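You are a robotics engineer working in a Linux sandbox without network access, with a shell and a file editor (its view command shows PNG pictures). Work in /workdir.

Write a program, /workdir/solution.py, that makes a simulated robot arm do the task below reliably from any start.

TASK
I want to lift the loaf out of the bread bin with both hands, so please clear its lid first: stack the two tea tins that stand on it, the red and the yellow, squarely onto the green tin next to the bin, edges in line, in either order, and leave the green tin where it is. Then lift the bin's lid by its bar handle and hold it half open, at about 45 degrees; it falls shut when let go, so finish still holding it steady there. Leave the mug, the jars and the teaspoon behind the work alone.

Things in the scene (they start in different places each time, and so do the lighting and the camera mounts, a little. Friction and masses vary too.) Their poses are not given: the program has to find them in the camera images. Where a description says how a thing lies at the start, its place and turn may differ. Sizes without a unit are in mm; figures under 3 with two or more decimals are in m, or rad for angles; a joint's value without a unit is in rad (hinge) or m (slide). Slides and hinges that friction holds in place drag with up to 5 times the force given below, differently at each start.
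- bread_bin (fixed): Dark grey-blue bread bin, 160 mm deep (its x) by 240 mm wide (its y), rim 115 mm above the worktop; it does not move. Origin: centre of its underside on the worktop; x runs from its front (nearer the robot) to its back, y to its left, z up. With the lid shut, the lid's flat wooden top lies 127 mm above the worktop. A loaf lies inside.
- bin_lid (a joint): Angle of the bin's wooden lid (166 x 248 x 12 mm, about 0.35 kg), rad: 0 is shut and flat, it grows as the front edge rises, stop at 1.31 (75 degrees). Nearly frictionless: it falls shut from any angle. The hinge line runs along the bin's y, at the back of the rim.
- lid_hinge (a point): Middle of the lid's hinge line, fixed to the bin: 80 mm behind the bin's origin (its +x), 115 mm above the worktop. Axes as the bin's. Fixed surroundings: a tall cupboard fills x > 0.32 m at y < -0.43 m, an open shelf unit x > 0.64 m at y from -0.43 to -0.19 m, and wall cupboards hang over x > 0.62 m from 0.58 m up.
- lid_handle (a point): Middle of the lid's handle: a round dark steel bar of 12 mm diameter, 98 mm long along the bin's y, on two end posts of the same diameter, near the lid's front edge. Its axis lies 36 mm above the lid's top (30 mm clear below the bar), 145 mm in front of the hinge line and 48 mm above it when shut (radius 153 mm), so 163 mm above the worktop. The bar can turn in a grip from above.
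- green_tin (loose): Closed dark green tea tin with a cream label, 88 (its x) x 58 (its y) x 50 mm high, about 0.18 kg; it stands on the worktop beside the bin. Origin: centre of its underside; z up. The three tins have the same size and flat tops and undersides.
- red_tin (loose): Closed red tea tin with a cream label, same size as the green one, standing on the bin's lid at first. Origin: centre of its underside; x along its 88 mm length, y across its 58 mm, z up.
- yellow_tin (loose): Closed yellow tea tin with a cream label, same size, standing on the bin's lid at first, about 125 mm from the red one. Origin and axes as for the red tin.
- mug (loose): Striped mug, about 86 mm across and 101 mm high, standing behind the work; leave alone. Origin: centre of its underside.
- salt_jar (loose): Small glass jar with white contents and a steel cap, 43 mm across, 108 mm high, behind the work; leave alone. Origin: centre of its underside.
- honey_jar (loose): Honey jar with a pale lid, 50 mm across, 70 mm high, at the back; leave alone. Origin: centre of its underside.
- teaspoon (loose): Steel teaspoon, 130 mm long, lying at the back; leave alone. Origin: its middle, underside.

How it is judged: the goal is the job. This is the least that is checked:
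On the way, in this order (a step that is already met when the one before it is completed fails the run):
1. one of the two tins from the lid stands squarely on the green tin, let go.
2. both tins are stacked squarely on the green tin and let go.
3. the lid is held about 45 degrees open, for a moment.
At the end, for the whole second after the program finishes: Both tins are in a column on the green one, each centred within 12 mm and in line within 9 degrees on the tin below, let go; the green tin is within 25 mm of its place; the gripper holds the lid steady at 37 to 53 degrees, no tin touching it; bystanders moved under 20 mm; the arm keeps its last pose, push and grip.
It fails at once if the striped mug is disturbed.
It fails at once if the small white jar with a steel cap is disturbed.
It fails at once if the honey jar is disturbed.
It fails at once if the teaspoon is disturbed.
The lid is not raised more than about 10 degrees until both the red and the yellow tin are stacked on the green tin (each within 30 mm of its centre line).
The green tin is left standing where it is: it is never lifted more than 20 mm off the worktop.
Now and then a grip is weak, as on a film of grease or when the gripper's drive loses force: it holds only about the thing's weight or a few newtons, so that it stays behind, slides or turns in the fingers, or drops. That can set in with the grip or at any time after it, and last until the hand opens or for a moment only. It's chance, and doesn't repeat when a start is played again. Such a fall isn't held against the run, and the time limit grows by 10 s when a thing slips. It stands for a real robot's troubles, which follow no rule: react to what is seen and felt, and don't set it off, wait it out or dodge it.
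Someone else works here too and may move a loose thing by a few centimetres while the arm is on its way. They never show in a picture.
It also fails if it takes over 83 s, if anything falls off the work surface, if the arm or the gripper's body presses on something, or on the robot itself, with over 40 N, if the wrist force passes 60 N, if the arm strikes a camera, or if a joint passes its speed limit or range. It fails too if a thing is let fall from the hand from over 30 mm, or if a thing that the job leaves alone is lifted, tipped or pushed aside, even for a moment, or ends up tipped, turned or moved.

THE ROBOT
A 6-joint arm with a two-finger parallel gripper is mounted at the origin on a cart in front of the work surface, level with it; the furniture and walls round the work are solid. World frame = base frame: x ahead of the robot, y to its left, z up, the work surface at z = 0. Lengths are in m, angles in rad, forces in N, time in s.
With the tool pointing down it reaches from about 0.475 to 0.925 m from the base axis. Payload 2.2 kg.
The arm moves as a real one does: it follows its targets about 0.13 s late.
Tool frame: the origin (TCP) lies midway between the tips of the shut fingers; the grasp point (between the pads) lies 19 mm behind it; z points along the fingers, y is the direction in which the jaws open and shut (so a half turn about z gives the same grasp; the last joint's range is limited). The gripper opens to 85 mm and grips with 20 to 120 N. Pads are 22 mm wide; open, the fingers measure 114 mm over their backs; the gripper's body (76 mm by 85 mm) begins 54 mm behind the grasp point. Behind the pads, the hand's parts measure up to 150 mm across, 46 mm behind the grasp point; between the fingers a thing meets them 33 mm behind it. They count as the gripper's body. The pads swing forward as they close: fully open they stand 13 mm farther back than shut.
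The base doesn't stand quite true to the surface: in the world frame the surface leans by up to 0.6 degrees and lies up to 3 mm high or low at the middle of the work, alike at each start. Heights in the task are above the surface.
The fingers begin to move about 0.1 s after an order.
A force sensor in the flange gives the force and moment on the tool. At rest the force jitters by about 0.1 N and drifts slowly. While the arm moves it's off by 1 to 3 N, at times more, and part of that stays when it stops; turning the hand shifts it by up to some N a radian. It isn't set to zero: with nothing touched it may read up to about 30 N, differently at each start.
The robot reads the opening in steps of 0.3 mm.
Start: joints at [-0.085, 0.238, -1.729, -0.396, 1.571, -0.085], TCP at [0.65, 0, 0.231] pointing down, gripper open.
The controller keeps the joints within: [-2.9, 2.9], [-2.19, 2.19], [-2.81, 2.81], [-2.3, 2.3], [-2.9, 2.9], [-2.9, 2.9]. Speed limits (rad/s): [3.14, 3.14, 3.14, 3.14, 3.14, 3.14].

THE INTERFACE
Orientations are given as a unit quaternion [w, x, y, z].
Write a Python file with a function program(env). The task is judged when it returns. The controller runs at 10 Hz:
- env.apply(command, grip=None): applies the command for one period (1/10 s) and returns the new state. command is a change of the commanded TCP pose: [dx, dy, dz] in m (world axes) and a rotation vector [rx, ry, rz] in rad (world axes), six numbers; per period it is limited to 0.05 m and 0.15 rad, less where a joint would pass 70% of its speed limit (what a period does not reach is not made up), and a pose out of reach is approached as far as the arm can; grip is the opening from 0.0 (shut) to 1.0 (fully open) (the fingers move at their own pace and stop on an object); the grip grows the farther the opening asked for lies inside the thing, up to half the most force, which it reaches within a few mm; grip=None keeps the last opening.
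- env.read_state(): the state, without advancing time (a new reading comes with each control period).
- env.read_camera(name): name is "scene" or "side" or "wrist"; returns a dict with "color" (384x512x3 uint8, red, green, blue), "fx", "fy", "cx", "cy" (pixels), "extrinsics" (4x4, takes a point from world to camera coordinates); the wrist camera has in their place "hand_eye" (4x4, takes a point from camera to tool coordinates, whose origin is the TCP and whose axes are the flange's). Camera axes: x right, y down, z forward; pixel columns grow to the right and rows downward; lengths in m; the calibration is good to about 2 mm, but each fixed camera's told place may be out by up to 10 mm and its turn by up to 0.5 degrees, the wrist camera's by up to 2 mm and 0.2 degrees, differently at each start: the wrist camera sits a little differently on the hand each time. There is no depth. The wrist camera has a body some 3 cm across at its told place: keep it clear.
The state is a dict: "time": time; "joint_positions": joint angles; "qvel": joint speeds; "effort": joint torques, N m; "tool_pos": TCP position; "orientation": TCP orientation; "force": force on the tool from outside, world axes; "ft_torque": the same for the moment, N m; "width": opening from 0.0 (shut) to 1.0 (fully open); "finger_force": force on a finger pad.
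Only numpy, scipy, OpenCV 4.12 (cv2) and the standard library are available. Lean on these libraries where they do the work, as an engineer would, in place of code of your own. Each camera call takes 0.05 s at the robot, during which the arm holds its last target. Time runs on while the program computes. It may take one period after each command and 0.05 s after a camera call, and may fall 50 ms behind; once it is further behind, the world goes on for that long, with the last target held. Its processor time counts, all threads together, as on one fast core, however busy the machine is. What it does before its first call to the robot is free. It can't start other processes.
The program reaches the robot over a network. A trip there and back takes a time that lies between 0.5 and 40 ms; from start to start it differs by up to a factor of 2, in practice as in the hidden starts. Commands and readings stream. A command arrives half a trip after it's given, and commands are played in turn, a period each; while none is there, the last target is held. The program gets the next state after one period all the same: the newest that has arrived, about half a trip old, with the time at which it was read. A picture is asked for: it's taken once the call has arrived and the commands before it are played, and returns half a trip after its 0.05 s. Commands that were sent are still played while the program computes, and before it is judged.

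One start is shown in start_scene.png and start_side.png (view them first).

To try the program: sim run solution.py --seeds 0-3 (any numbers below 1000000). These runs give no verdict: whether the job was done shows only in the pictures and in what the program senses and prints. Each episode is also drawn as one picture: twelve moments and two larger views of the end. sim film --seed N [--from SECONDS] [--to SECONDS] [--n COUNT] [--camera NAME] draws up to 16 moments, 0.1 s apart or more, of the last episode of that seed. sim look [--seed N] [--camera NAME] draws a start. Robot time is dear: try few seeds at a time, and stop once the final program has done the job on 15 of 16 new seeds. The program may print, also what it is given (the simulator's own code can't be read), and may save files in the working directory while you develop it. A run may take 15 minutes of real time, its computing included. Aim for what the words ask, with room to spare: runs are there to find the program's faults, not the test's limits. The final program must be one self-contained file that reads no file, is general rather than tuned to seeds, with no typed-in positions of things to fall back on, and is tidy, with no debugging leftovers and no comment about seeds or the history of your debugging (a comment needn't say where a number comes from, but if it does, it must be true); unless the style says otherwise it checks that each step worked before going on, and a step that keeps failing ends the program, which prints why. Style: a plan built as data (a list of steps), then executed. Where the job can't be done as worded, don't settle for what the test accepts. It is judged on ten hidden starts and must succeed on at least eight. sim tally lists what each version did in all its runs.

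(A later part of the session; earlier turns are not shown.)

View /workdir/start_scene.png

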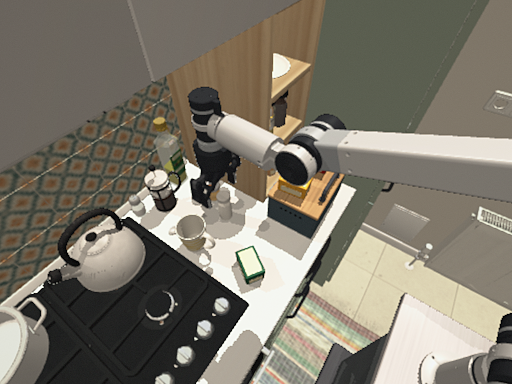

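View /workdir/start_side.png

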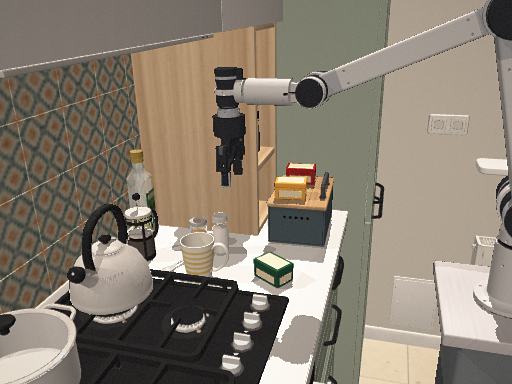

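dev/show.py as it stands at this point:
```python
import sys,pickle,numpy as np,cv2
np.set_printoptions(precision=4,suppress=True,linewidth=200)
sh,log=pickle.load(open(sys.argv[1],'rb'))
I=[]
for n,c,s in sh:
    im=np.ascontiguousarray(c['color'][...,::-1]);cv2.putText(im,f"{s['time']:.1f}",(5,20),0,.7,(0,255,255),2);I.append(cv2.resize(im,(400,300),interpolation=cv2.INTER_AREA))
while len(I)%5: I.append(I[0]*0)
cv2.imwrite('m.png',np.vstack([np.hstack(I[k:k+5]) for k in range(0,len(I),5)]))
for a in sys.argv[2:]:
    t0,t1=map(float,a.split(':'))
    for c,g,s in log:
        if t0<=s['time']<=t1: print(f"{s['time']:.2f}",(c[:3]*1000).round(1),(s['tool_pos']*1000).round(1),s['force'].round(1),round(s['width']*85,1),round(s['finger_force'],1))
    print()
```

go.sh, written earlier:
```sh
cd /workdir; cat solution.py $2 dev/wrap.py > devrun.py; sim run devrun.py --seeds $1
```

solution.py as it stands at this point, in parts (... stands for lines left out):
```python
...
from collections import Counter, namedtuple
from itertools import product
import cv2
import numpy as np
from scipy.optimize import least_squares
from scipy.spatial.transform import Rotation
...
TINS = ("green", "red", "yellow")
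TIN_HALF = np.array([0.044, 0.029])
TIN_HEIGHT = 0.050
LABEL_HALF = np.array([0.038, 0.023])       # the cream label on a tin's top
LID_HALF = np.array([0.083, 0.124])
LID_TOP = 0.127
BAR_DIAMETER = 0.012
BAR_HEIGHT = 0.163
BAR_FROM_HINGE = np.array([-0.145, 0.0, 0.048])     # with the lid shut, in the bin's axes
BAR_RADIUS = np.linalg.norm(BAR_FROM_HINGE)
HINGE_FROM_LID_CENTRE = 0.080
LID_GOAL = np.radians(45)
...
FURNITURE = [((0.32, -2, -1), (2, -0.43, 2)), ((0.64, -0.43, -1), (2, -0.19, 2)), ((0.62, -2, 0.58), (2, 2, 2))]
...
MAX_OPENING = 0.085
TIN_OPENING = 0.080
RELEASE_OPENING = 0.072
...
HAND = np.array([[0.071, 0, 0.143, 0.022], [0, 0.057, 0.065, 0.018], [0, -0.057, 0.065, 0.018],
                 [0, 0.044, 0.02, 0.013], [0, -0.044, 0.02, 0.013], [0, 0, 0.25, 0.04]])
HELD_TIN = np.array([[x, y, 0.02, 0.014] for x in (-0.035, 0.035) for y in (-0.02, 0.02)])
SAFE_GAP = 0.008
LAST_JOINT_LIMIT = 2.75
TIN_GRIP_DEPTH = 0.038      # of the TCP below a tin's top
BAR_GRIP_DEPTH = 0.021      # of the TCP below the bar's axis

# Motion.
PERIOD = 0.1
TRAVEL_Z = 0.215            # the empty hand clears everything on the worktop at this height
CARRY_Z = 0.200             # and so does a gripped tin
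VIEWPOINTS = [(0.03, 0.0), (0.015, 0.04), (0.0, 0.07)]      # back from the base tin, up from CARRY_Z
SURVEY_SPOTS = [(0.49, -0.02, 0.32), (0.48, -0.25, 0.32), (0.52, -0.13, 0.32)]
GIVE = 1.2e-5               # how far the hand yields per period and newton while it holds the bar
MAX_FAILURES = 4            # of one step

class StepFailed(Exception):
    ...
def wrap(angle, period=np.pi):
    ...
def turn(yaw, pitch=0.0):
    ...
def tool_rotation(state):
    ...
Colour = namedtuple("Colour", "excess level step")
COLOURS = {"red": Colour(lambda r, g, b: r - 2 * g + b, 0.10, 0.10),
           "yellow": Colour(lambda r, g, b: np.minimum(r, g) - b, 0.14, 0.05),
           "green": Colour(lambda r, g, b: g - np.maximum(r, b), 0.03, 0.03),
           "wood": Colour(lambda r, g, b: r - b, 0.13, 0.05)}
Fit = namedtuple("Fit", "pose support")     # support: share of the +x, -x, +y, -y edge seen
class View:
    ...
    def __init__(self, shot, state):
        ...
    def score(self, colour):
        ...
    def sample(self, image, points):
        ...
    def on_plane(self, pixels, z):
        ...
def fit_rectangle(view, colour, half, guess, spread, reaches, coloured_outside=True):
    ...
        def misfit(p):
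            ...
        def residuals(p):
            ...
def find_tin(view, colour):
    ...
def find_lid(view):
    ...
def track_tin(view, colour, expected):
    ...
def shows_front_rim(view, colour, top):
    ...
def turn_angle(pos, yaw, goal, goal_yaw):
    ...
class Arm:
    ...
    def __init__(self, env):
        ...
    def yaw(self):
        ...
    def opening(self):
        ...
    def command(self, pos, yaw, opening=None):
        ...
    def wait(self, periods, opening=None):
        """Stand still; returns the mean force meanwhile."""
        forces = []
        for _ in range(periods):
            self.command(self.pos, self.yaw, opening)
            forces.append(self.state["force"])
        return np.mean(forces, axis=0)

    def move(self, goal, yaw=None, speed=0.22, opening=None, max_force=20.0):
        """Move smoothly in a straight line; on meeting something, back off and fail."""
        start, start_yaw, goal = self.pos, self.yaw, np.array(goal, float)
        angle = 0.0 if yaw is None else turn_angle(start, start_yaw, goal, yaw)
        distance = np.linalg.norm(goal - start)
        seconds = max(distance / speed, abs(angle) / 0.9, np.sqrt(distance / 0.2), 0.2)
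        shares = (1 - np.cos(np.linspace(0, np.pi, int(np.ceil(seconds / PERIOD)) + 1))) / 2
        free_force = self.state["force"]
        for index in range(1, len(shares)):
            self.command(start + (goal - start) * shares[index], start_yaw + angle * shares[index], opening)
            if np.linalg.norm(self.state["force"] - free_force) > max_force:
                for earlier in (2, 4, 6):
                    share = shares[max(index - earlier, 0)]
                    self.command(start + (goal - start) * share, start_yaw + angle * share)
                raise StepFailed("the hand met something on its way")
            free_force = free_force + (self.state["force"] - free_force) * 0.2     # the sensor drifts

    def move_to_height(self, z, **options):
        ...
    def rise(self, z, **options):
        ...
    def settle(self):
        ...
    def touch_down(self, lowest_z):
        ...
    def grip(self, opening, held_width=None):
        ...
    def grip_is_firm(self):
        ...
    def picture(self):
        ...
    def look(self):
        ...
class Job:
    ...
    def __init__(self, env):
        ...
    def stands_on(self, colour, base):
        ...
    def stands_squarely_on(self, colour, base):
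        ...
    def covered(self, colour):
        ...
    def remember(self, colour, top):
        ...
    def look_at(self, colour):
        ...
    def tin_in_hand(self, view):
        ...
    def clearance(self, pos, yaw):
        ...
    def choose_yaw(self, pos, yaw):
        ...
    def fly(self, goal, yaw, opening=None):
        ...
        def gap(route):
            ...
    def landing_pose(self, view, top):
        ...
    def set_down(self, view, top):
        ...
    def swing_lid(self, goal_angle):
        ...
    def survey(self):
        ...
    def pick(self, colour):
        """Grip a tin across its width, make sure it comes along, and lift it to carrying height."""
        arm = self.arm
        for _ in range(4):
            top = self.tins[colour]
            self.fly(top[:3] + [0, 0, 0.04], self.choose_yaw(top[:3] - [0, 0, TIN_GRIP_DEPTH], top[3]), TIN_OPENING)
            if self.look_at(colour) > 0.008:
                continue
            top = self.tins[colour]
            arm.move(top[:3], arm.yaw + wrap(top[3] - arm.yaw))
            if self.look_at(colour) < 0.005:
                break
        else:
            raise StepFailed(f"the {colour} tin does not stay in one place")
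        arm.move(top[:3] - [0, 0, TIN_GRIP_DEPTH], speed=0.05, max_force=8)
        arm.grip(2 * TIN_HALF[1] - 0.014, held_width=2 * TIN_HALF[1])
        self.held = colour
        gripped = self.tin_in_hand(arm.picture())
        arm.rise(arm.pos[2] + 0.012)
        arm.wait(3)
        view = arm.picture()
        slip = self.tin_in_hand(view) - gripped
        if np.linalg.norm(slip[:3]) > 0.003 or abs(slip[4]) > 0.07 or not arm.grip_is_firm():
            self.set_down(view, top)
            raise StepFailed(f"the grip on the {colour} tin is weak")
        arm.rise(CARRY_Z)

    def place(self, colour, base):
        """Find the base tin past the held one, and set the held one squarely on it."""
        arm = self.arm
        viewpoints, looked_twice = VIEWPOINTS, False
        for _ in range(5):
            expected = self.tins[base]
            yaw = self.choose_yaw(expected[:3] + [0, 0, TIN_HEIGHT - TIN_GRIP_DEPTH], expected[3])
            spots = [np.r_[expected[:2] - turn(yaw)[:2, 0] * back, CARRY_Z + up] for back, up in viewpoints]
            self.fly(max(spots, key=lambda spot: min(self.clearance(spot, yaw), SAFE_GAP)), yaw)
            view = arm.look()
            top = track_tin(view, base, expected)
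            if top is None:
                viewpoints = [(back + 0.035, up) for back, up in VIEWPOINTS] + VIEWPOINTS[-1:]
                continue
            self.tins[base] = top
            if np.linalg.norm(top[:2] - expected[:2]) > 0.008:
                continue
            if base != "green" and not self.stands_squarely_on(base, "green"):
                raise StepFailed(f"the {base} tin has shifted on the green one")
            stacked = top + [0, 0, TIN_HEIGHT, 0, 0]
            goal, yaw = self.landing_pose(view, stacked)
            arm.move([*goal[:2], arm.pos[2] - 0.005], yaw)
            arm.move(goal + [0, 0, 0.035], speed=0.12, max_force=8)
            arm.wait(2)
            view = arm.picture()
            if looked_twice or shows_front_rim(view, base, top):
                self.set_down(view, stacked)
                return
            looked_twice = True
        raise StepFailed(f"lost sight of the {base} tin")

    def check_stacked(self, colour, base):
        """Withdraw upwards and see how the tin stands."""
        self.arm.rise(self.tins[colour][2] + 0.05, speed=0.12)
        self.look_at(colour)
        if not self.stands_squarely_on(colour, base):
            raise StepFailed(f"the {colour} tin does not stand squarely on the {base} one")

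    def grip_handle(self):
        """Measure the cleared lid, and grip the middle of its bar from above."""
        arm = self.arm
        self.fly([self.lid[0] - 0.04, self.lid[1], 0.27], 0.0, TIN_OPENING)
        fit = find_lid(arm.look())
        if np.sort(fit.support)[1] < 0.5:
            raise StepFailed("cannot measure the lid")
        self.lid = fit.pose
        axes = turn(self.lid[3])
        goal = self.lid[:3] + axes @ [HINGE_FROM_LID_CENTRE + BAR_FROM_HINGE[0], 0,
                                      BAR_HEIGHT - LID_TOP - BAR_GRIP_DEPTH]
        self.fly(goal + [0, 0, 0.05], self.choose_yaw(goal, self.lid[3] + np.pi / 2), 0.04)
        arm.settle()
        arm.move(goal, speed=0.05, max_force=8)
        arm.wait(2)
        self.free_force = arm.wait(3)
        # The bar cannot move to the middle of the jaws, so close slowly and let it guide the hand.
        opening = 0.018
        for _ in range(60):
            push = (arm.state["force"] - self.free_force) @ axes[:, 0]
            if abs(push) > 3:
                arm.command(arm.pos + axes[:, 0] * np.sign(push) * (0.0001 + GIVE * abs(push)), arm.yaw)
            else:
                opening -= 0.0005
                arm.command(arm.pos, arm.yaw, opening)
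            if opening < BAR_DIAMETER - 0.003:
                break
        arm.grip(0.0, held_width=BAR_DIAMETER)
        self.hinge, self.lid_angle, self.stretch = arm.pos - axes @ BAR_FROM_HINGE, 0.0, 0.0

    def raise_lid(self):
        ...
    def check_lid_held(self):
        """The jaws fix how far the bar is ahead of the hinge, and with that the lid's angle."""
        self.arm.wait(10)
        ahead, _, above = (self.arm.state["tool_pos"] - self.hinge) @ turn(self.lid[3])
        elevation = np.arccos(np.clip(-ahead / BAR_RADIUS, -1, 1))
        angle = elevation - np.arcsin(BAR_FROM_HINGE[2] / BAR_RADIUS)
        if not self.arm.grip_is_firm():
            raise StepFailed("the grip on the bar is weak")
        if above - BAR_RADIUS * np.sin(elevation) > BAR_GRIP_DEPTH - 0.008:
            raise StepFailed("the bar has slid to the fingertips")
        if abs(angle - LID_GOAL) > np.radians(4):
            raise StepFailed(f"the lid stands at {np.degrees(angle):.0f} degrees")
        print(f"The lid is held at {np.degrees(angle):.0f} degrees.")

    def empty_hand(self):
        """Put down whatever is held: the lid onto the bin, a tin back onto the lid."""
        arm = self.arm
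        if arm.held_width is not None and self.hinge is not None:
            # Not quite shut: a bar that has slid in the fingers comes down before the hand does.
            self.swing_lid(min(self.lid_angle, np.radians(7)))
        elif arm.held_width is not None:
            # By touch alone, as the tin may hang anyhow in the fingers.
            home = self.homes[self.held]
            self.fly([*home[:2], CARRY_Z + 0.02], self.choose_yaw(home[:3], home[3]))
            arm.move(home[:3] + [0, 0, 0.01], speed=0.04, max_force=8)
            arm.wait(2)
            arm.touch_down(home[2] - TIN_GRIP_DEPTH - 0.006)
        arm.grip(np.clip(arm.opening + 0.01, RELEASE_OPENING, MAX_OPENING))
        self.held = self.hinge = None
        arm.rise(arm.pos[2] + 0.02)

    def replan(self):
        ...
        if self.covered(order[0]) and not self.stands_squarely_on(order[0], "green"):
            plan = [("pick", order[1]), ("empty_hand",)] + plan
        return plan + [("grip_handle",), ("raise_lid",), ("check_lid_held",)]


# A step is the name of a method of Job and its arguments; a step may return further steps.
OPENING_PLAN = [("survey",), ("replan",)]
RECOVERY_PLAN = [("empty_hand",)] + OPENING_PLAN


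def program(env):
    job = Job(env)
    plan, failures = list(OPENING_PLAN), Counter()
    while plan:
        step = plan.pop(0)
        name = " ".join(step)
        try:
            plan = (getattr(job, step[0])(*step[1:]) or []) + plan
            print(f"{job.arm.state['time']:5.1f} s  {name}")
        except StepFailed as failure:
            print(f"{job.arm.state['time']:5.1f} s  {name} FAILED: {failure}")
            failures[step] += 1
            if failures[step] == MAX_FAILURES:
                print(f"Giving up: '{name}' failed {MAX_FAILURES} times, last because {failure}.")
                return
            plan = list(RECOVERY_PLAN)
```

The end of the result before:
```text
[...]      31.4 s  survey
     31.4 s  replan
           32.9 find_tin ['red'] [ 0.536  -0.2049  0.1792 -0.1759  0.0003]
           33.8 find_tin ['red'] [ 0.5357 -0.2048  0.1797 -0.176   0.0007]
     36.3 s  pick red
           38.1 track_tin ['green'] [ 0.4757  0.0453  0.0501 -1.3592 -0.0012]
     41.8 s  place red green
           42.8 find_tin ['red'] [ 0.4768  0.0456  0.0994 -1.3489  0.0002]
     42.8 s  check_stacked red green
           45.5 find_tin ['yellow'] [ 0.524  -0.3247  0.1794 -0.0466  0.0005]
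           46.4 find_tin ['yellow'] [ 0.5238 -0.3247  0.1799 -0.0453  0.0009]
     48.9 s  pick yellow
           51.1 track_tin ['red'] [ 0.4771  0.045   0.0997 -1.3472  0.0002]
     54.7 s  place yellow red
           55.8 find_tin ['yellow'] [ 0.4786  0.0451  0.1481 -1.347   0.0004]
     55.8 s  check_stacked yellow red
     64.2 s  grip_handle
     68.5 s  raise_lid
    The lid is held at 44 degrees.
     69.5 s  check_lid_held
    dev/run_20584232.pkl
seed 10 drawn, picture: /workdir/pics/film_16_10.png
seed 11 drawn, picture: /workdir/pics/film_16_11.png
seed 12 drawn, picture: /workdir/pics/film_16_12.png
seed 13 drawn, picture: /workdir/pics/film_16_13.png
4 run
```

```bash
cd /workdir; python3 dev/show.py dev/run_20553414.pkl 30:37.5; python3 dev/show.py dev/run_20570803.pkl 18:20; python3 dev/show.py dev/run_20584232.pkl 9.6:12 25.5:27.5 
```

View /workdir/m.png

```text
30.01 [-2.3  0.3 -5.1] [462.9 -31.7 246.4] [1.5 7.  6.7] 40.0 0.0
30.11 [-2.3  0.3 -5. ] [460.6 -31.4 241.4] [2.1 7.5 5.8] 40.0 0.0
30.21 [-2.1  0.2 -4.7] [458.3 -31.1 236.3] [2.8 6.4 4.8] 40.0 0.0
30.31 [-2.   0.2 -4.3] [456.1 -30.9 231.5] [3.1 6.9 5.9] 40.0 0.0
30.41 [-1.7  0.2 -3.8] [454.1 -30.7 227.1] [2.1 6.4 4.4] 40.0 0.0
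30.51 [-1.4  0.2 -3.1] [452.3 -30.4 223.1] [3.2 6.9 5.5] 40.0 0.0
30.61 [-1.   0.1 -2.3] [450.8 -30.3 219.8] [2.8 6.3 4.6] 40.0 0.0
30.71 [-0.6  0.1 -1.4] [449.6 -30.1 217.2] [3.1 6.1 5.8] 40.0 0.0
30.81 [-0.2  0.  -0.5] [448.9 -30.1 215.5] [4.1 5.6 5.9] 40.0 0.0
30.91 [ 0.   0.  -3.7] [448.7 -30.  214.8] [3.4 6.  6.1] 40.0 0.0
31.01 [ 0.   0.  -8.8] [449.3 -29.6 213.4] [3.5 6.  6.8] 40.0 0.0
31.11 [ 0.   0.  -8.8] [449.3 -28.7 206.5] [4.2 5.6 5.2] 40.0 0.0
31.21 [ 0.   0.  -3.7] [449.  -27.9 197.7] [3.8 5.9 4.5] 40.0 0.0
31.31 [0. 0. 0.] [448.9 -27.3 192.1] [3.7 6.  4.9] 40.0 0.0
31.41 [0. 0. 0.] [449.2 -26.9 190.5] [3.9 5.8 5.4] 40.0 0.0
31.51 [0. 0. 0.] [449.5 -26.7 190.4] [3.6 5.4 4.8] 40.0 0.0
31.61 [ 0.  0. -1.] [449.6 -26.5 190.3] [3.2 6.1 5.1] 40.0 0.0
31.71 [ 0.  0. -3.] [449.6 -26.5 189.6] [3.8 6.  5.5] 40.0 0.0
31.81 [ 0.   0.  -4.7] [449.6 -26.5 187.2] [4.2 5.1 6. ] 40.0 0.0
31.91 [ 0.  0. -6.] [449.6 -26.4 183.1] [3.8 5.7 5.4] 40.0 0.0
32.01 [ 0.   0.  -6.8] [449.5 -26.4 177.6] [4.1 6.  5.2] 40.0 0.0
32.11 [ 0.   0.  -7.1] [449.5 -26.4 171.1] [3.1 6.  5.7] 40.0 0.0
32.21 [ 0.   0.  -6.8] [449.5 -26.4 164.1] [3.2 5.5 5.2] 40.0 0.0
32.31 [ 0.  0. -6.] [449.4 -26.4 157.3] [3.7 5.8 5.6] 40.0 0.0
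32.41 [ 0.   0.  -4.7] [449.4 -26.4 151.1] [2.9 5.7 5.5] 40.0 0.0
32.51 [ 0.  0. -3.] [449.4 -26.4 146. ] [3.5 5.8 5.6] 40.0 0.0
32.61 [ 0.  0. -1.] [449.4 -26.4 142.5] [2.9 6.  6. ] 40.0 0.0
32.71 [0. 0. 0.] [449.4 -26.4 140.8] [3.2 6.  5.8] 40.0 0.0
32.81 [0. 0. 0.] [449.5 -26.4 140.4] [3.8 5.6 5.8] 40.0 0.0
32.91 [0. 0. 0.] [449.6 -26.4 140.3] [3.6 5.6 6.4] 40.0 0.0
33.01 [0. 0. 0.] [449.5 -26.4 140.3] [3.4 5.7 6.2] 40.0 0.0
33.11 [0. 0. 0.] [449.5 -26.4 140.3] [3.2 5.8 6.2] 40.0 0.0
33.21 [0. 0. 0.] [449.5 -26.4 140.2] [3.3 5.8 6. ] 40.0 0.0
33.31 [0. 0. 0.] [449.5 -26.4 140.2] [3.2 5.7 5.9] 29.3 0.0
33.41 [0. 0. 0.] [449.5 -26.4 140.2] [2.9 5.8 6.1] 17.2 0.0
33.51 [0. 0. 0.] [449.5 -26.4 140.2] [2.5 5.6 6. ] 16.5 0.0
33.61 [0. 0. 0.] [449.5 -26.4 140.2] [2.9 5.8 6.4] 16.1 0.0
33.71 [0. 0. 0.] [449.5 -26.4 140.2] [2.9 5.8 6.1] 15.5 0.0
33.81 [0. 0. 0.] [449.5 -26.4 140.2] [3.7 5.7 5.9] 15.1 0.4
33.91 [0. 0. 0.] [449.7 -26.4 140.3] [8.3 4.9 4.2] 14.5 2.3
34.01 [ 0.2 -0.   0. ] [449.8 -26.4 140.3] [11.8  4.   2.2] 14.1 4.1
34.11 [ 0.2 -0.   0. ] [449.9 -26.4 140.3] [9.8 4.1 4.1] 14.1 3.1
34.21 [ 0.2 -0.   0. ] [450.  -26.4 140.3] [8.  4.8 6.2] 14.1 2.3
34.31 [ 0.2 -0.   0. ] [450.  -26.4 140.2] [7.  4.6 7.8] 14.1 1.7
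34.41 [ 0.1 -0.   0. ] [450.  -26.4 140.1] [6.3 4.4 9.4] 14.1 1.4
34.51 [0. 0. 0.] [450.  -26.4 139.9] [6.5 4.1 8.9] 14.1 1.5
34.61 [ 0.1 -0.   0. ] [450.2 -26.4 140. ] [8.8 4.3 7.3] 13.5 2.6
34.71 [ 0.2 -0.   0. ] [450.2 -26.4 140. ] [6.2 4.8 8.5] 13.5 1.5
34.81 [0. 0. 0.] [450.2 -26.3 139.8] [6.1 5.4 7.9] 13.5 1.1
34.91 [0. 0. 0.] [450.4 -26.4 139.8] [7.8 5.  6.2] 13.1 2.3
35.01 [ 0.2 -0.   0. ] [450.6 -26.3 139.9] [10.3  4.4  4.7] 12.4 3.5
35.11 [ 0.2 -0.   0. ] [450.7 -26.4 139.8] [8.1 4.6 5.5] 12.4 2.4
35.21 [ 0.2 -0.   0. ] [450.7 -26.4 139.8] [6.2 5.  6.9] 12.4 1.4
35.31 [0. 0. 0.] [450.7 -26.4 139.8] [5.2 5.1 7.6] 12.4 0.8
35.41 [0. 0. 0.] [450.9 -26.4 139.9] [7.6 5.2 5. ] 12.1 2.3
35.51 [ 0.2 -0.   0. ] [451.  -26.4 139.9] [8.4 5.2 4.5] 11.8 8.1
35.61 [ 0.2 -0.   0. ] [451.  -26.4 139.8] [6.9 5.3 6.4] 11.8 8.2
35.71 [ 0.1 -0.   0. ] [451.  -26.4 139.8] [4.3 5.5 7.5] 11.8 8.3
35.81 [0. 0. 0.] [451.  -26.4 139.8] [1.8 6.2 9.3] 11.8 8.4
35.91 [0. 0. 0.] [451.1 -26.4 139.9] [ 0.5  6.3 10.1] 11.4 18.9
36.01 [0. 0. 0.] [451.1 -26.4 139.9] [-1.1  6.5 10.6] 11.1 30.2
36.11 [-0.2  0.   0. ] [451.1 -26.4 139.9] [-1.6  7.1 11.4] 10.8 41.9
36.21 [-0.2  0.   0. ] [451.1 -26.4 139.9] [-1.   6.7 11.2] 10.8 41.9
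36.31 [-0.2  0.   0. ] [451.1 -26.4 139.9] [-1.3  6.7 11.4] 10.8 41.9
36.41 [-0.2  0.   0. ] [451.1 -26.4 139.9] [-1.4  6.7 11.5] 10.8 41.9
36.51 [-0.2  0.   0. ] [451.1 -26.4 139.9] [-1.6  6.6 11.1] 10.8 41.9
36.61 [-0.2  0.   0. ] [451.1 -26.5 139.9] [-1.1  6.6 11.4] 10.8 41.9
36.71 [-0.2  0.   0. ] [451.1 -26.4 139.9] [0.5 6.8 9. ] 10.8 41.7
36.81 [0. 0. 0.] [451.1 -26.4 140. ] [3.8 6.  4.9] 10.8 41.5
36.91 [0. 0. 0.] [451.  -26.4 140.1] [5.1 5.2 3. ] 10.8 53.3
37.01 [0. 0. 0.] [451.2 -26.4 140.4] [6.9 5.2 2.6] 10.4 59.3
37.11 [0. 0. 0.] [451.2 -26.4 140.6] [10.1  4.9  1.4] 10.4 59.2
37.21 [0. 0. 0.] [451.3 -26.4 140.7] [10.3  4.6  0.9] 10.4 59.2
37.31 [0. 0. 0.] [451.2 -26.4 140.7] [10.4  4.9  0.8] 10.4 59.2
37.41 [ 0.1 -0.   0.2] [451.3 -26.4 140.7] [10.6  5.1  1. ] 10.4 59.2

18.00 [ 0.   0.  -4.1] [534.3  21.6 145.5] [-4.1  1.6 -3.4] 80.1 0.0
18.10 [ 0.   0.  -1.4] [534.3  21.6 140.8] [-4.3  2.6 -3.1] 80.1 0.0
18.20 [0. 0. 0.] [534.3  21.6 138.4] [-4.2  1.8 -3.7] 80.1 0.0
18.30 [0. 0. 0.] [534.5  21.6 137.9] [-4.   2.1 -3. ] 70.0 0.0
18.40 [0. 0. 0.] [535.   21.5 138.4] [-3.9  2.  -2.9] 57.2 64.1
18.50 [0. 0. 0.] [534.9  21.  138.2] [-4.1  2.3 -0.5] 57.2 64.3
18.67 [0. 0. 3.] [534.8  21.  138.1] [-3.2  2.7 -2.1] 57.5 29.0
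18.77 [0. 0. 6.] [533.3  21.4 137.6] [-4.   2.8 -2.7] 57.5 17.0
18.87 [0. 0. 3.] [531.7  21.6 140.1] [-3.7  2.7 -4.3] 57.5 15.5
18.97 [0. 0. 0.] [533.   21.6 145.6] [-5.3  3.  -3.5] 57.5 12.6
19.07 [0. 0. 0.] [533.7  21.6 148.1] [-4.5  2.2 -4.3] 57.5 13.4
19.17 [0. 0. 0.] [533.8  21.6 148.6] [-4.2  2.3 -4.9] 57.5 16.6
19.34 [1.  0.1 2.5] [534.1  21.6 149.3] [-4.2  2.6 -4.9] 57.5 16.7
19.44 [1.  0.1 2.5] [534.9  21.6 151. ] [-4.7  3.3 -5.1] 57.5 16.7
19.54 [0. 0. 0.] [536.1  21.5 153.5] [-4.9  2.2 -4.4] 57.5 16.7
19.64 [0. 0. 0.] [536.5  21.5 154.5] [-4.3  2.7 -4.6] 57.5 16.7
19.74 [ 0.  0. -1.] [536.5  21.5 154.6] [-4.   2.2 -4.8] 57.5 16.7
19.84 [ 0.  0. -1.] [536.6  21.5 154.6] [-4.4  2.1 -4.8] 57.5 16.7
19.94 [ 0.  0. -1.] [537.   21.4 154.9] [-3.9  2.2 -5. ] 57.5 16.7

9.69 [0. 0. 0.] [472.3  73.9 201.8] [ 2.7 14.5  2.1] 57.2 64.3
9.79 [0. 0. 0.] [472.   73.1 201.2] [ 2.6 15.1  1.9] 57.2 64.3
9.89 [0. 0. 0.] [471.9  72.1 200.9] [ 2.9 15.4  2. ] 57.2 64.3
9.99 [0. 0. 0.] [471.9  70.8 200.7] [ 2.  15.2  1.7] 57.2 64.3
10.09 [0. 0. 0.] [472.   69.4 200.6] [ 2.4 15.6  1. ] 57.2 64.3
10.19 [0. 0. 0.] [472.   67.7 200.5] [ 1.7 15.9  0.8] 57.2 64.3
10.29 [0. 0. 0.] [472.   67.8 200.5] [ 2. 16.  1.] 57.2 64.3
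10.39 [0. 0. 0.] [472.   67.8 200.5] [ 1.9 15.6  1.3] 57.2 64.3
10.49 [0. 0. 0.] [472.   67.8 200.5] [ 1.9 15.7  1.1] 57.2 64.3
10.59 [0. 0. 0.] [472.   67.8 200.5] [ 2.1 15.6  1.2] 57.2 64.3
10.76 [ 0.7 -3.5 -0.7] [472.   67.8 200.5] [ 2.1 16.   0.6] 57.2 64.3
10.86 [ 1.7 -8.5 -1.8] [471.9  67.5 200. ] [ 3.  15.8  1.6] 57.2 64.3
10.96 [ 1.7 -8.5 -1.8] [472.7  64.4 198.4] [ 2.1 16.4  1.4] 57.2 64.3
11.06 [ 0.7 -3.5 -0.7] [474.6  55.1 196.8] [ 2.5 16.3  1.1] 57.2 64.3
11.16 [ 0.   0.  -2.9] [476.1  45.5 195.5] [2.2 8.2 1.2] 57.2 64.3
11.26 [0.  0.  2.9] [476.2  45.2 193.5] [ 2.4 16.   1.3] 57.2 64.3
11.36 [0. 0. 0.] [476.1  45.4 193.4] [ 2.  14.9  1.1] 57.2 64.3
11.46 [0. 0. 0.] [475.9  45.6 193.3] [ 2.  15.6  1.3] 57.2 64.3
11.56 [0.  0.  2.2] [475.4  46.2 193. ] [ 2.  14.9  1.3] 57.2 64.3
11.66 [0.  0.  2.2] [475.   46.7 194.2] [ 1.8 14.8  0.3] 57.2 64.3
11.76 [ 0.7 -3.2  0.3] [475.7  47.  197.4] [ 2.3 15.2  0.4] 57.2 64.3
11.86 [ 2.2 -9.3  0.7] [476.5  46.5 199.1] [ 2.9 15.5  0.9] 57.2 64.3
11.96 [  3.5 -15.    1.2] [478.   43.8 200.7] [ 1.7 14.7  0.7] 57.2 64.3

25.57 [0. 0. 0.] [ 536.7 -205.1  141.7] [-0.7 12.2  3.7] 70.0 0.0
25.67 [0. 0. 0.] [ 537.2 -205.2  142.2] [-0.8 12.6  3.1] 57.2 64.0
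25.77 [0. 0. 0.] [ 537.  -205.6  141.9] [-1.9 12.6  6.8] 57.2 64.6
25.93 [0. 0. 3.] [ 536.8 -205.7  141.9] [-0.6 13.1  4.6] 57.5 34.6
26.03 [0. 0. 6.] [ 535.4 -205.1  141.1] [-0.6 12.1  2.8] 57.5 8.9
26.13 [0. 0. 3.] [ 534.2 -204.2  143.7] [-1.1 12.2  1.3] 57.5 8.0
26.23 [0. 0. 0.] [ 535.4 -204.5  149.2] [-0.6 12.9  1.8] 57.5 6.6
26.33 [0. 0. 0.] [ 536.1 -204.6  151.7] [-1.2 12.7  2.9] 57.5 6.5
26.43 [0. 0. 0.] [ 536.2 -204.6  152.3] [-1.9 13.3  2.4] 57.5 8.5
26.60 [1.  0.2 2.1] [ 536.5 -204.7  153. ] [-1.5 12.9  1.8] 57.5 8.6
26.70 [1.  0.2 2.1] [ 537.1 -205.   154.5] [-1.7 12.9  2.3] 57.5 8.6
26.80 [0. 0. 0.] [ 538.1 -205.2  156.7] [-1.5 12.3  2.5] 57.5 8.6
26.90 [0. 0. 0.] [ 538.5 -205.2  157.6] [-0.9 13.3  2.4] 57.5 8.6
27.00 [ 0.  0. -1.] [ 538.5 -205.2  157.6] [-1.1 13.3  1.9] 57.5 8.6
27.10 [ 0.  0. -1.] [ 538.5 -205.2  157.7] [-0.8 13.   2.3] 57.5 8.6
27.20 [ 0.  0. -1.] [ 538.8 -205.3  157.9] [-1.3 13.   2.1] 57.5 8.5
27.30 [ 0.  0. -1.] [ 539.7 -205.5  158. ] [-1.5 13.1  3.1] 57.5 8.8
27.40 [ 0.  0. -1.] [ 540.3 -205.7  157.3] [-1.2 13.4  4.6] 57.5 9.1
27.50 [ 0.  0. -1.] [ 540.  -205.6  155.4] [-1.  13.1  4.8] 57.5 9.8
```

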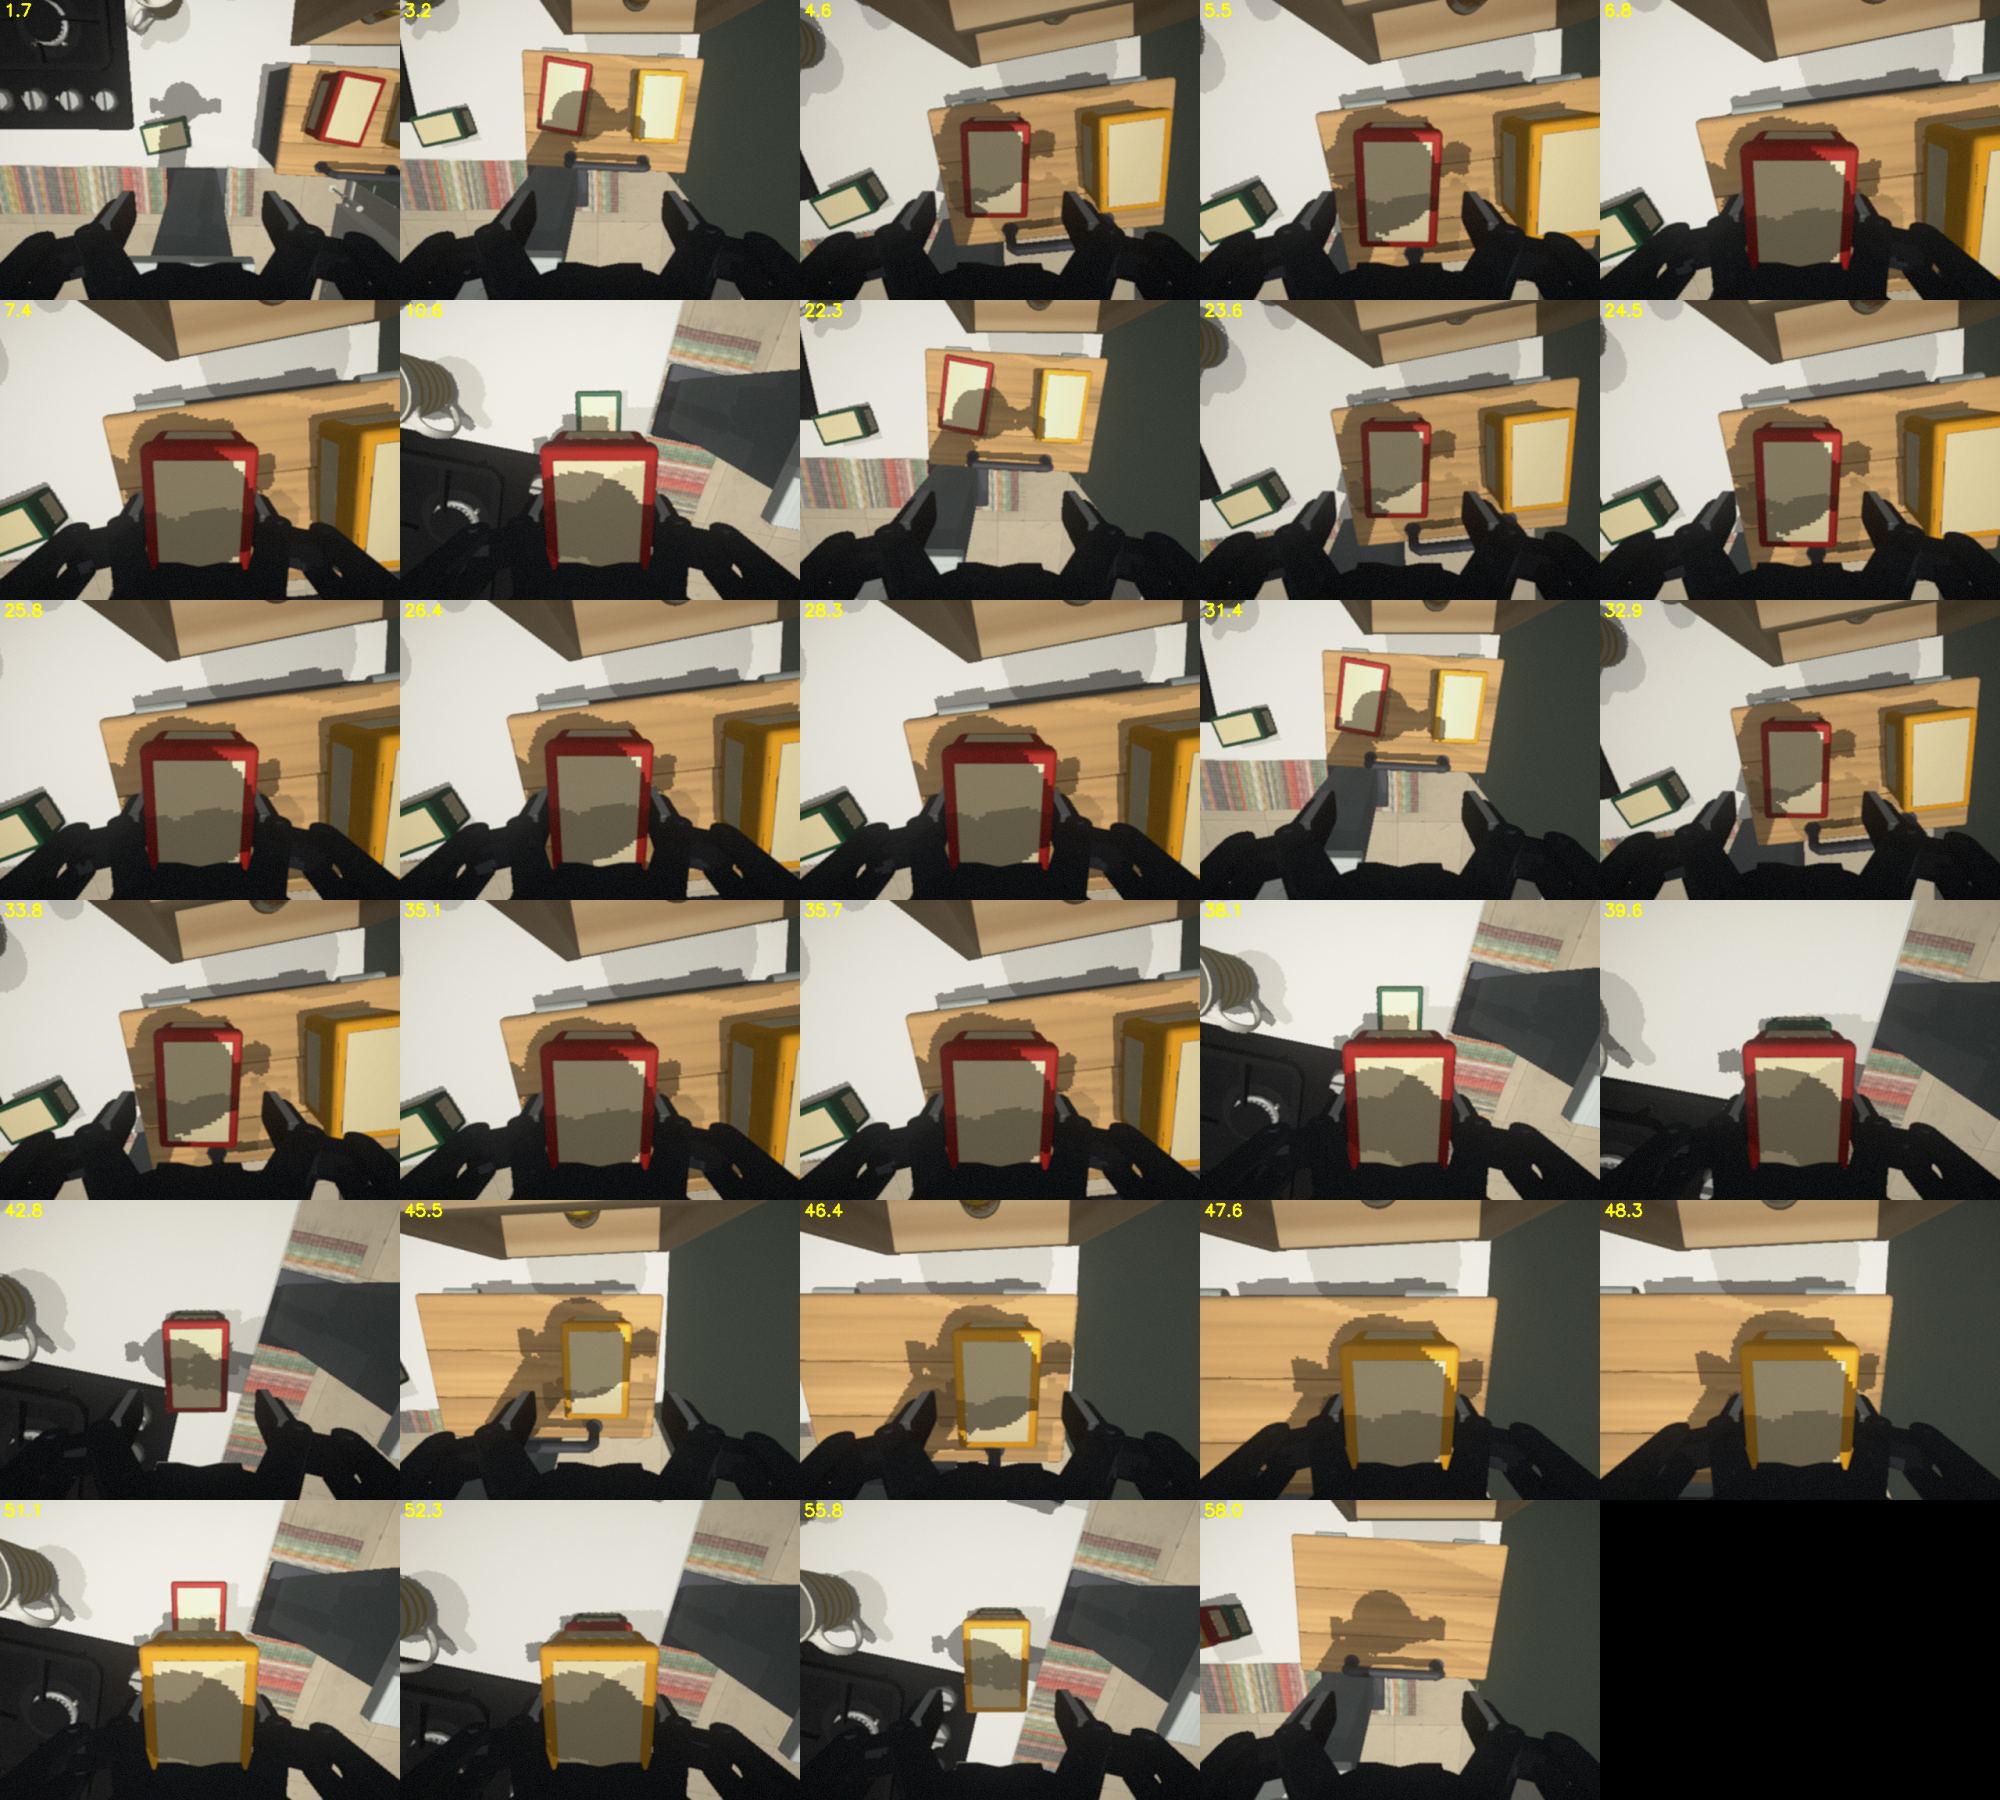

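```bash
cd /workdir; python3 - <<'E'
s=open('solution.py').read()
def rep(a,b):
    global s
    assert s.count(a)==1,(s.count(a),a)
    s=s.replace(a,b)
rep('''            if np.linalg.norm(self.state["force"] - free_force) > max_force:
''','''            force = self.state["force"] - free_force
            if force @ (start - goal) > max_force * distance + 1e-9 or np.linalg.norm(force) > MAX_FORCE:
''')
rep("max_force=20.0):","max_force=MAX_FORCE):")
rep('''"""Move smoothly in a straight line; on meeting something, back off and fail."""''','''"""Move smoothly in a straight line; if max_force opposes the move, back off and fail."""''')
rep("np.sqrt(distance / 0.2), 0.2)","np.sqrt(distance / 0.15), 0.2)")
rep("TRAVEL_Z = ","MAX_FORCE = 20.0            # more than this in free space means a collision\nTRAVEL_Z = ")
rep("arm.move([*goal[:2], arm.pos[2] - 0.005], yaw)\n","arm.move([*goal[:2], arm.pos[2] - 0.005], yaw, speed=0.06)\n            arm.wait(1)\n")
rep('''have."""
''','''have."""


class TryAgain(StepFailed):
    """A step failed, but it is still known where everything is."""
''')
rep('raise StepFailed(f"the grip on the {colour} tin is weak")','raise TryAgain(f"the grip on the {colour} tin is weak")')
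rep('raise StepFailed(f"the {colour} tin does not stand squarely','raise TryAgain(f"the {colour} tin does not stand squarely')
rep('raise StepFailed("the grip on the bar is weak")','raise TryAgain("the grip on the bar is weak")')
rep('raise StepFailed("the bar has slid','raise TryAgain("the bar has slid')
rep('raise StepFailed(f"the lid stands at','raise TryAgain(f"the lid stands at')
rep('''RECOVERY_PLAN = [("empty_hand",)] + OPENING_PLAN
''','''RECOVERY_PLANS = {StepFailed: [("empty_hand",), ("survey",), ("replan",)],
                  TryAgain: [("empty_hand",), ("replan",)]}
''')
rep("list(RECOVERY_PLAN)","list(RECOVERY_PLANS[type(failure)])")
rep("if abs(push) > 3:","if abs(push) > 6:")
rep("opening -= 0.0005","opening -= 0.0006")
rep('''        arm.grip(0.0, held_width=BAR_DIAMETER)
''','''        arm.grip(0.0, held_width=BAR_DIAMETER)
        if not arm.grip_is_firm():
            raise TryAgain("the grip on the bar is weak")
''')
rep('''        elif arm.held_width is not None:''','''        elif arm.held_width is not None and self.held is not None:''')
open('solution.py','w').write(s)
E
cat > dev/f3.py <<'E'

_done=set(); _st={}
def _once(k):
    if k in _done: return False
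    _done.add(k); print('INJECT',k); return True
_place=Job.place
def place(s,c,b):
    _st['y']=s.arm.pos[1]+(s.tins[b][1]-s.arm.pos[1])*0.62; _st['s']=np.sign(s.tins[b][1]-s.arm.pos[1])
    return _place(s,c,b)
Job.place=place
_cmd=Arm.command
def cmd(s,pos,yaw,opening=None):
    if _st and s.held_width and (s.state['tool_pos'][1]-_st['y'])*_st['s']>-.03 and _once('drop'):
        _cmd(s,pos,yaw,.064); _cmd(s,pos,yaw,.064); _cmd(s,pos,yaw,.064); opening=.044
    return _cmd(s,pos,yaw,opening)
Arm.command=cmd
E
bash dev/go.sh 14-16 dev/f3.py | grep -v -e tin_in_hand -e find_lid
```

```text
seed 14: ran (34.51 s)
  peaks (forces smoothed over 0.04 s; joint_speed as a share of its limit): {'wrist_N': 4.03, 'joint_speed': 0.55}
  printed:
           1.9 find_tin ['green'] [ 0.5238  0.0322  0.0527 -1.3794 -0.0001]
           1.9 find_tin ['yellow'] [ 0.5288 -0.1772  0.1769 -0.022   0.0001]
           3.6 find_tin ['green'] [ 0.5242  0.0296  0.0549 -1.3748 -0.0006]
           3.6 find_tin ['red'] [ 0.5363 -0.3009  0.1796  0.1782  0.0001]
           3.6 find_tin ['yellow'] [ 0.5291 -0.1744  0.1758 -0.0222  0.0001]
      3.6 s  survey
      3.6 s  replan
           5.2 find_tin ['yellow'] [ 0.5278 -0.1756  0.1778 -0.0229  0.0008]
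           6.2 find_tin ['yellow'] [ 0.5273 -0.1757  0.1776 -0.0234  0.0008]
      8.9 s  pick yellow
    INJECT drop
     10.4 s  place yellow green FAILED: nothing is between the fingers
     11.3 s  empty_hand
           14.6 find_tin ['green'] [ 0.5252  0.0314  0.056  -1.4306 -0.0003]
           14.6 find_tin ['red'] [ 0.5364 -0.3009  0.1797  0.1776  0.0001]
           16.0 find_tin ['green'] [ 0.5252  0.034   0.0535 -1.4297 -0.0004]
           16.0 find_tin ['red'] [ 0.5365 -0.3003  0.1812  0.1801 -0.    ]
     16.0 s  survey FAILED: cannot find the yellow tin
     16.9 s  empty_hand
           19.8 find_tin ['green'] [ 0.5252  0.0315  0.0559 -1.4301 -0.0003]
           19.8 find_tin ['red'] [ 0.5363 -0.3009  0.1795  0.1779  0.0001]
           22.0 find_tin ['green'] [ 0.525   0.0339  0.0529 -1.4333 -0.0005]
           22.0 find_tin ['red'] [ 0.5362 -0.3006  0.1809  0.179   0.0001]
     22.0 s  survey FAILED: cannot find the yellow tin
     22.8 s  empty_hand
           24.5 find_tin ['green'] [ 0.5247  0.0344  0.0527 -1.4342 -0.    ]
           26.6 find_tin ['green'] [ 0.5252  0.0317  0.0557 -1.4301 -0.0003]
           26.6 find_tin ['red'] [ 0.5364 -0.3009  0.1795  0.1784  0.0001]
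           28.0 find_tin ['green'] [ 0.5252  0.0338  0.0539 -1.4328 -0.0005]
           28.0 find_tin ['red'] [ 0.5364 -0.3002  0.1812  0.1793 -0.0001]
     28.0 s  survey FAILED: cannot find the yellow tin
     28.9 s  empty_hand
           30.1 find_tin ['green'] [ 0.5247  0.0347  0.0524 -1.4297 -0.0001]
           31.7 find_tin ['green'] [ 0.5252  0.0315  0.0558 -1.4302 -0.0003]
           31.7 find_tin ['red'] [ 0.5363 -0.3009  0.1796  0.1783  0.    ]
           33.1 find_tin ['green'] [ 0.5253  0.0337  0.0541 -1.4311 -0.0004]
           33.1 find_tin ['red'] [ 0.5365 -0.3002  0.1813  0.1759 -0.0002]
     33.1 s  survey FAILED: cannot find the yellow tin
    Giving up: 'survey' failed 4 times, last because cannot find the yellow tin.
    dev/run_20657912.pkl
seed 15: ran (66.03 s)
  peaks (forces smoothed over 0.04 s; joint_speed as a share of its limit): {'wrist_N': 25.44, 'joint_speed': 0.43}
  printed:
           1.9 find_tin ['green'] [0.6465 0.0548 0.0506 0.452  0.0002]
           1.9 find_tin ['yellow'] [ 0.5407 -0.2062  0.1775 -0.0421  0.    ]
           3.6 find_tin ['red'] [ 0.5471 -0.3174  0.1796 -0.0901  0.    ]
           3.6 find_tin ['yellow'] [ 0.5411 -0.2031  0.1764 -0.0448  0.0001]
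      3.6 s  survey
      3.6 s  replan
           5.3 find_tin ['yellow'] [ 0.5398 -0.2042  0.1785 -0.0453  0.0007]
           6.7 find_tin ['yellow'] [ 0.5398 -0.2041  0.1789 -0.0444  0.0009]
      9.5 s  pick yellow
    INJECT drop
     11.5 s  place yellow green FAILED: nothing is between the fingers
     12.4 s  empty_hand
           13.7 find_tin ['green'] [0.6511 0.0564 0.0511 0.5268 0.0002]
           13.7 find_tin ['yellow'] [ 0.6014 -0.0626  0.0475 -0.2243 -0.0001]
           15.4 find_tin ['red'] [ 0.5471 -0.3174  0.1796 -0.0901  0.    ]
           15.4 find_tin ['yellow'] [ 0.6018 -0.0595  0.0466 -0.2252 -0.    ]
     15.4 s  survey
     15.4 s  replan
           18.2 find_tin ['yellow'] [ 0.5998 -0.0624  0.0497 -0.2245  0.0007]
           19.1 find_tin ['yellow'] [ 0.5998 -0.0622  0.0506 -0.2236  0.0009]
     22.4 s  pick yellow
           24.3 track_tin ['green'] [0.6492 0.0552 0.0492 0.5233 0.0002]
     28.4 s  place yellow green
           29.6 find_tin ['yellow'] [0.6505 0.0581 0.0983 0.5244 0.0006]
     29.6 s  check_stacked yellow green
           36.0 find_tin ['red'] [ 0.5486 -0.3211  0.1812 -0.0887 -0.0007]
           37.0 find_tin ['red'] [ 0.5488 -0.3211  0.181  -0.0872 -0.0008]
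     39.8 s  pick red
           46.0 track_tin ['yellow'] [0.6513 0.0583 0.0966 0.5211 0.0006]
     49.6 s  place red yellow
           50.7 find_tin ['red'] [0.6534 0.0613 0.1499 0.5204 0.0006]
     50.7 s  check_stacked red yellow
     59.2 s  grip_handle
     63.7 s  raise_lid
    The lid is held at 44 degrees.
     64.7 s  check_lid_held
    dev/run_20685259.pkl
seed 16: ran (36.03 s)
  peaks (forces smoothed over 0.04 s; joint_speed as a share of its limit): {'wrist_N': 4.56, 'joint_speed': 0.43}
  printed:
           1.9 find_tin ['green'] [ 0.5752  0.0034  0.0509 -0.9213 -0.    ]
           3.6 find_tin ['green'] [ 0.5755  0.0029  0.0512 -0.916  -0.0004]
           3.6 find_tin ['red'] [ 0.5453 -0.2352  0.1795 -0.1353  0.    ]
           3.6 find_tin ['yellow'] [ 0.5402 -0.3514  0.1785  0.016   0.0001]
      3.6 s  survey
      3.6 s  replan
           4.8 find_tin ['red'] [ 0.5444 -0.2348  0.1797 -0.1369  0.0004]
           5.8 find_tin ['red'] [ 0.5441 -0.2347  0.1799 -0.1379  0.0008]
      8.4 s  pick red
    INJECT drop
      9.8 s  place red green FAILED: nothing is between the fingers
     10.7 s  empty_hand
           12.0 find_tin ['green'] [ 0.5882  0.0156  0.0525 -0.8904 -0.    ]
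           13.7 find_tin ['green'] [ 0.5888  0.0152  0.051  -0.8871 -0.0002]
           13.7 find_tin ['yellow'] [ 0.5403 -0.3513  0.1786  0.0161  0.0001]
           15.0 find_tin ['green'] [ 0.5885  0.0161  0.05   -0.8886 -0.    ]
           15.0 find_tin ['yellow'] [ 0.5398 -0.3515  0.1803  0.0174  0.0001]
     15.0 s  survey FAILED: cannot find the red tin
     15.9 s  empty_hand
           17.1 find_tin ['green'] [ 0.5882  0.0157  0.0523 -0.8895 -0.    ]
           18.8 find_tin ['green'] [ 0.5887  0.015   0.0514 -0.8883 -0.0003]
           18.8 find_tin ['yellow'] [ 0.5402 -0.3512  0.1788  0.016   0.0001]
           21.0 find_tin ['green'] [ 0.5885  0.0161  0.0497 -0.8895 -0.0002]
           21.0 find_tin ['yellow'] [ 0.5397 -0.3517  0.1802  0.0182 -0.0002]
     21.0 s  survey FAILED: cannot find the red tin
     21.9 s  empty_hand
           23.6 find_tin ['green'] [ 0.5882  0.0155  0.052  -0.8886 -0.    ]
           25.7 find_tin ['green'] [ 0.5888  0.0151  0.0512 -0.8891 -0.    ]
           25.7 find_tin ['yellow'] [ 0.5402 -0.3515  0.1784  0.0176 -0.    ]
           27.9 find_tin ['green'] [ 0.5886  0.0159  0.05   -0.888   0.    ]
           27.9 find_tin ['yellow'] [ 0.5397 -0.3519  0.1799  0.0144  0.0001]
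     27.9 s  survey FAILED: cannot find the red tin
     28.7 s  empty_hand
           30.4 find_tin ['green'] [ 0.5881  0.0155  0.0527 -0.889  -0.    ]
           32.5 find_tin ['green'] [ 0.5887  0.0149  0.0515 -0.8879 -0.0002]
           32.5 find_tin ['yellow'] [ 0.5402 -0.3514  0.1787  0.0161  0.    ]
           34.6 find_tin ['green'] [ 0.5885  0.0159  0.0502 -0.89   -0.0001]
           34.6 find_tin ['yellow'] [ 0.5397 -0.3517  0.1801  0.0152  0.0001]
     34.6 s  survey FAILED: cannot find the red tin
    Giving up: 'survey' failed 4 times, last because cannot find the red tin.
    dev/run_20661066.pkl
seed 14 drawn, picture: /workdir/pics/film_19_14.png
seed 15 drawn, picture: /workdir/pics/film_19_15.png
seed 16 drawn, picture: /workdir/pics/film_19_16.png
3 run
```

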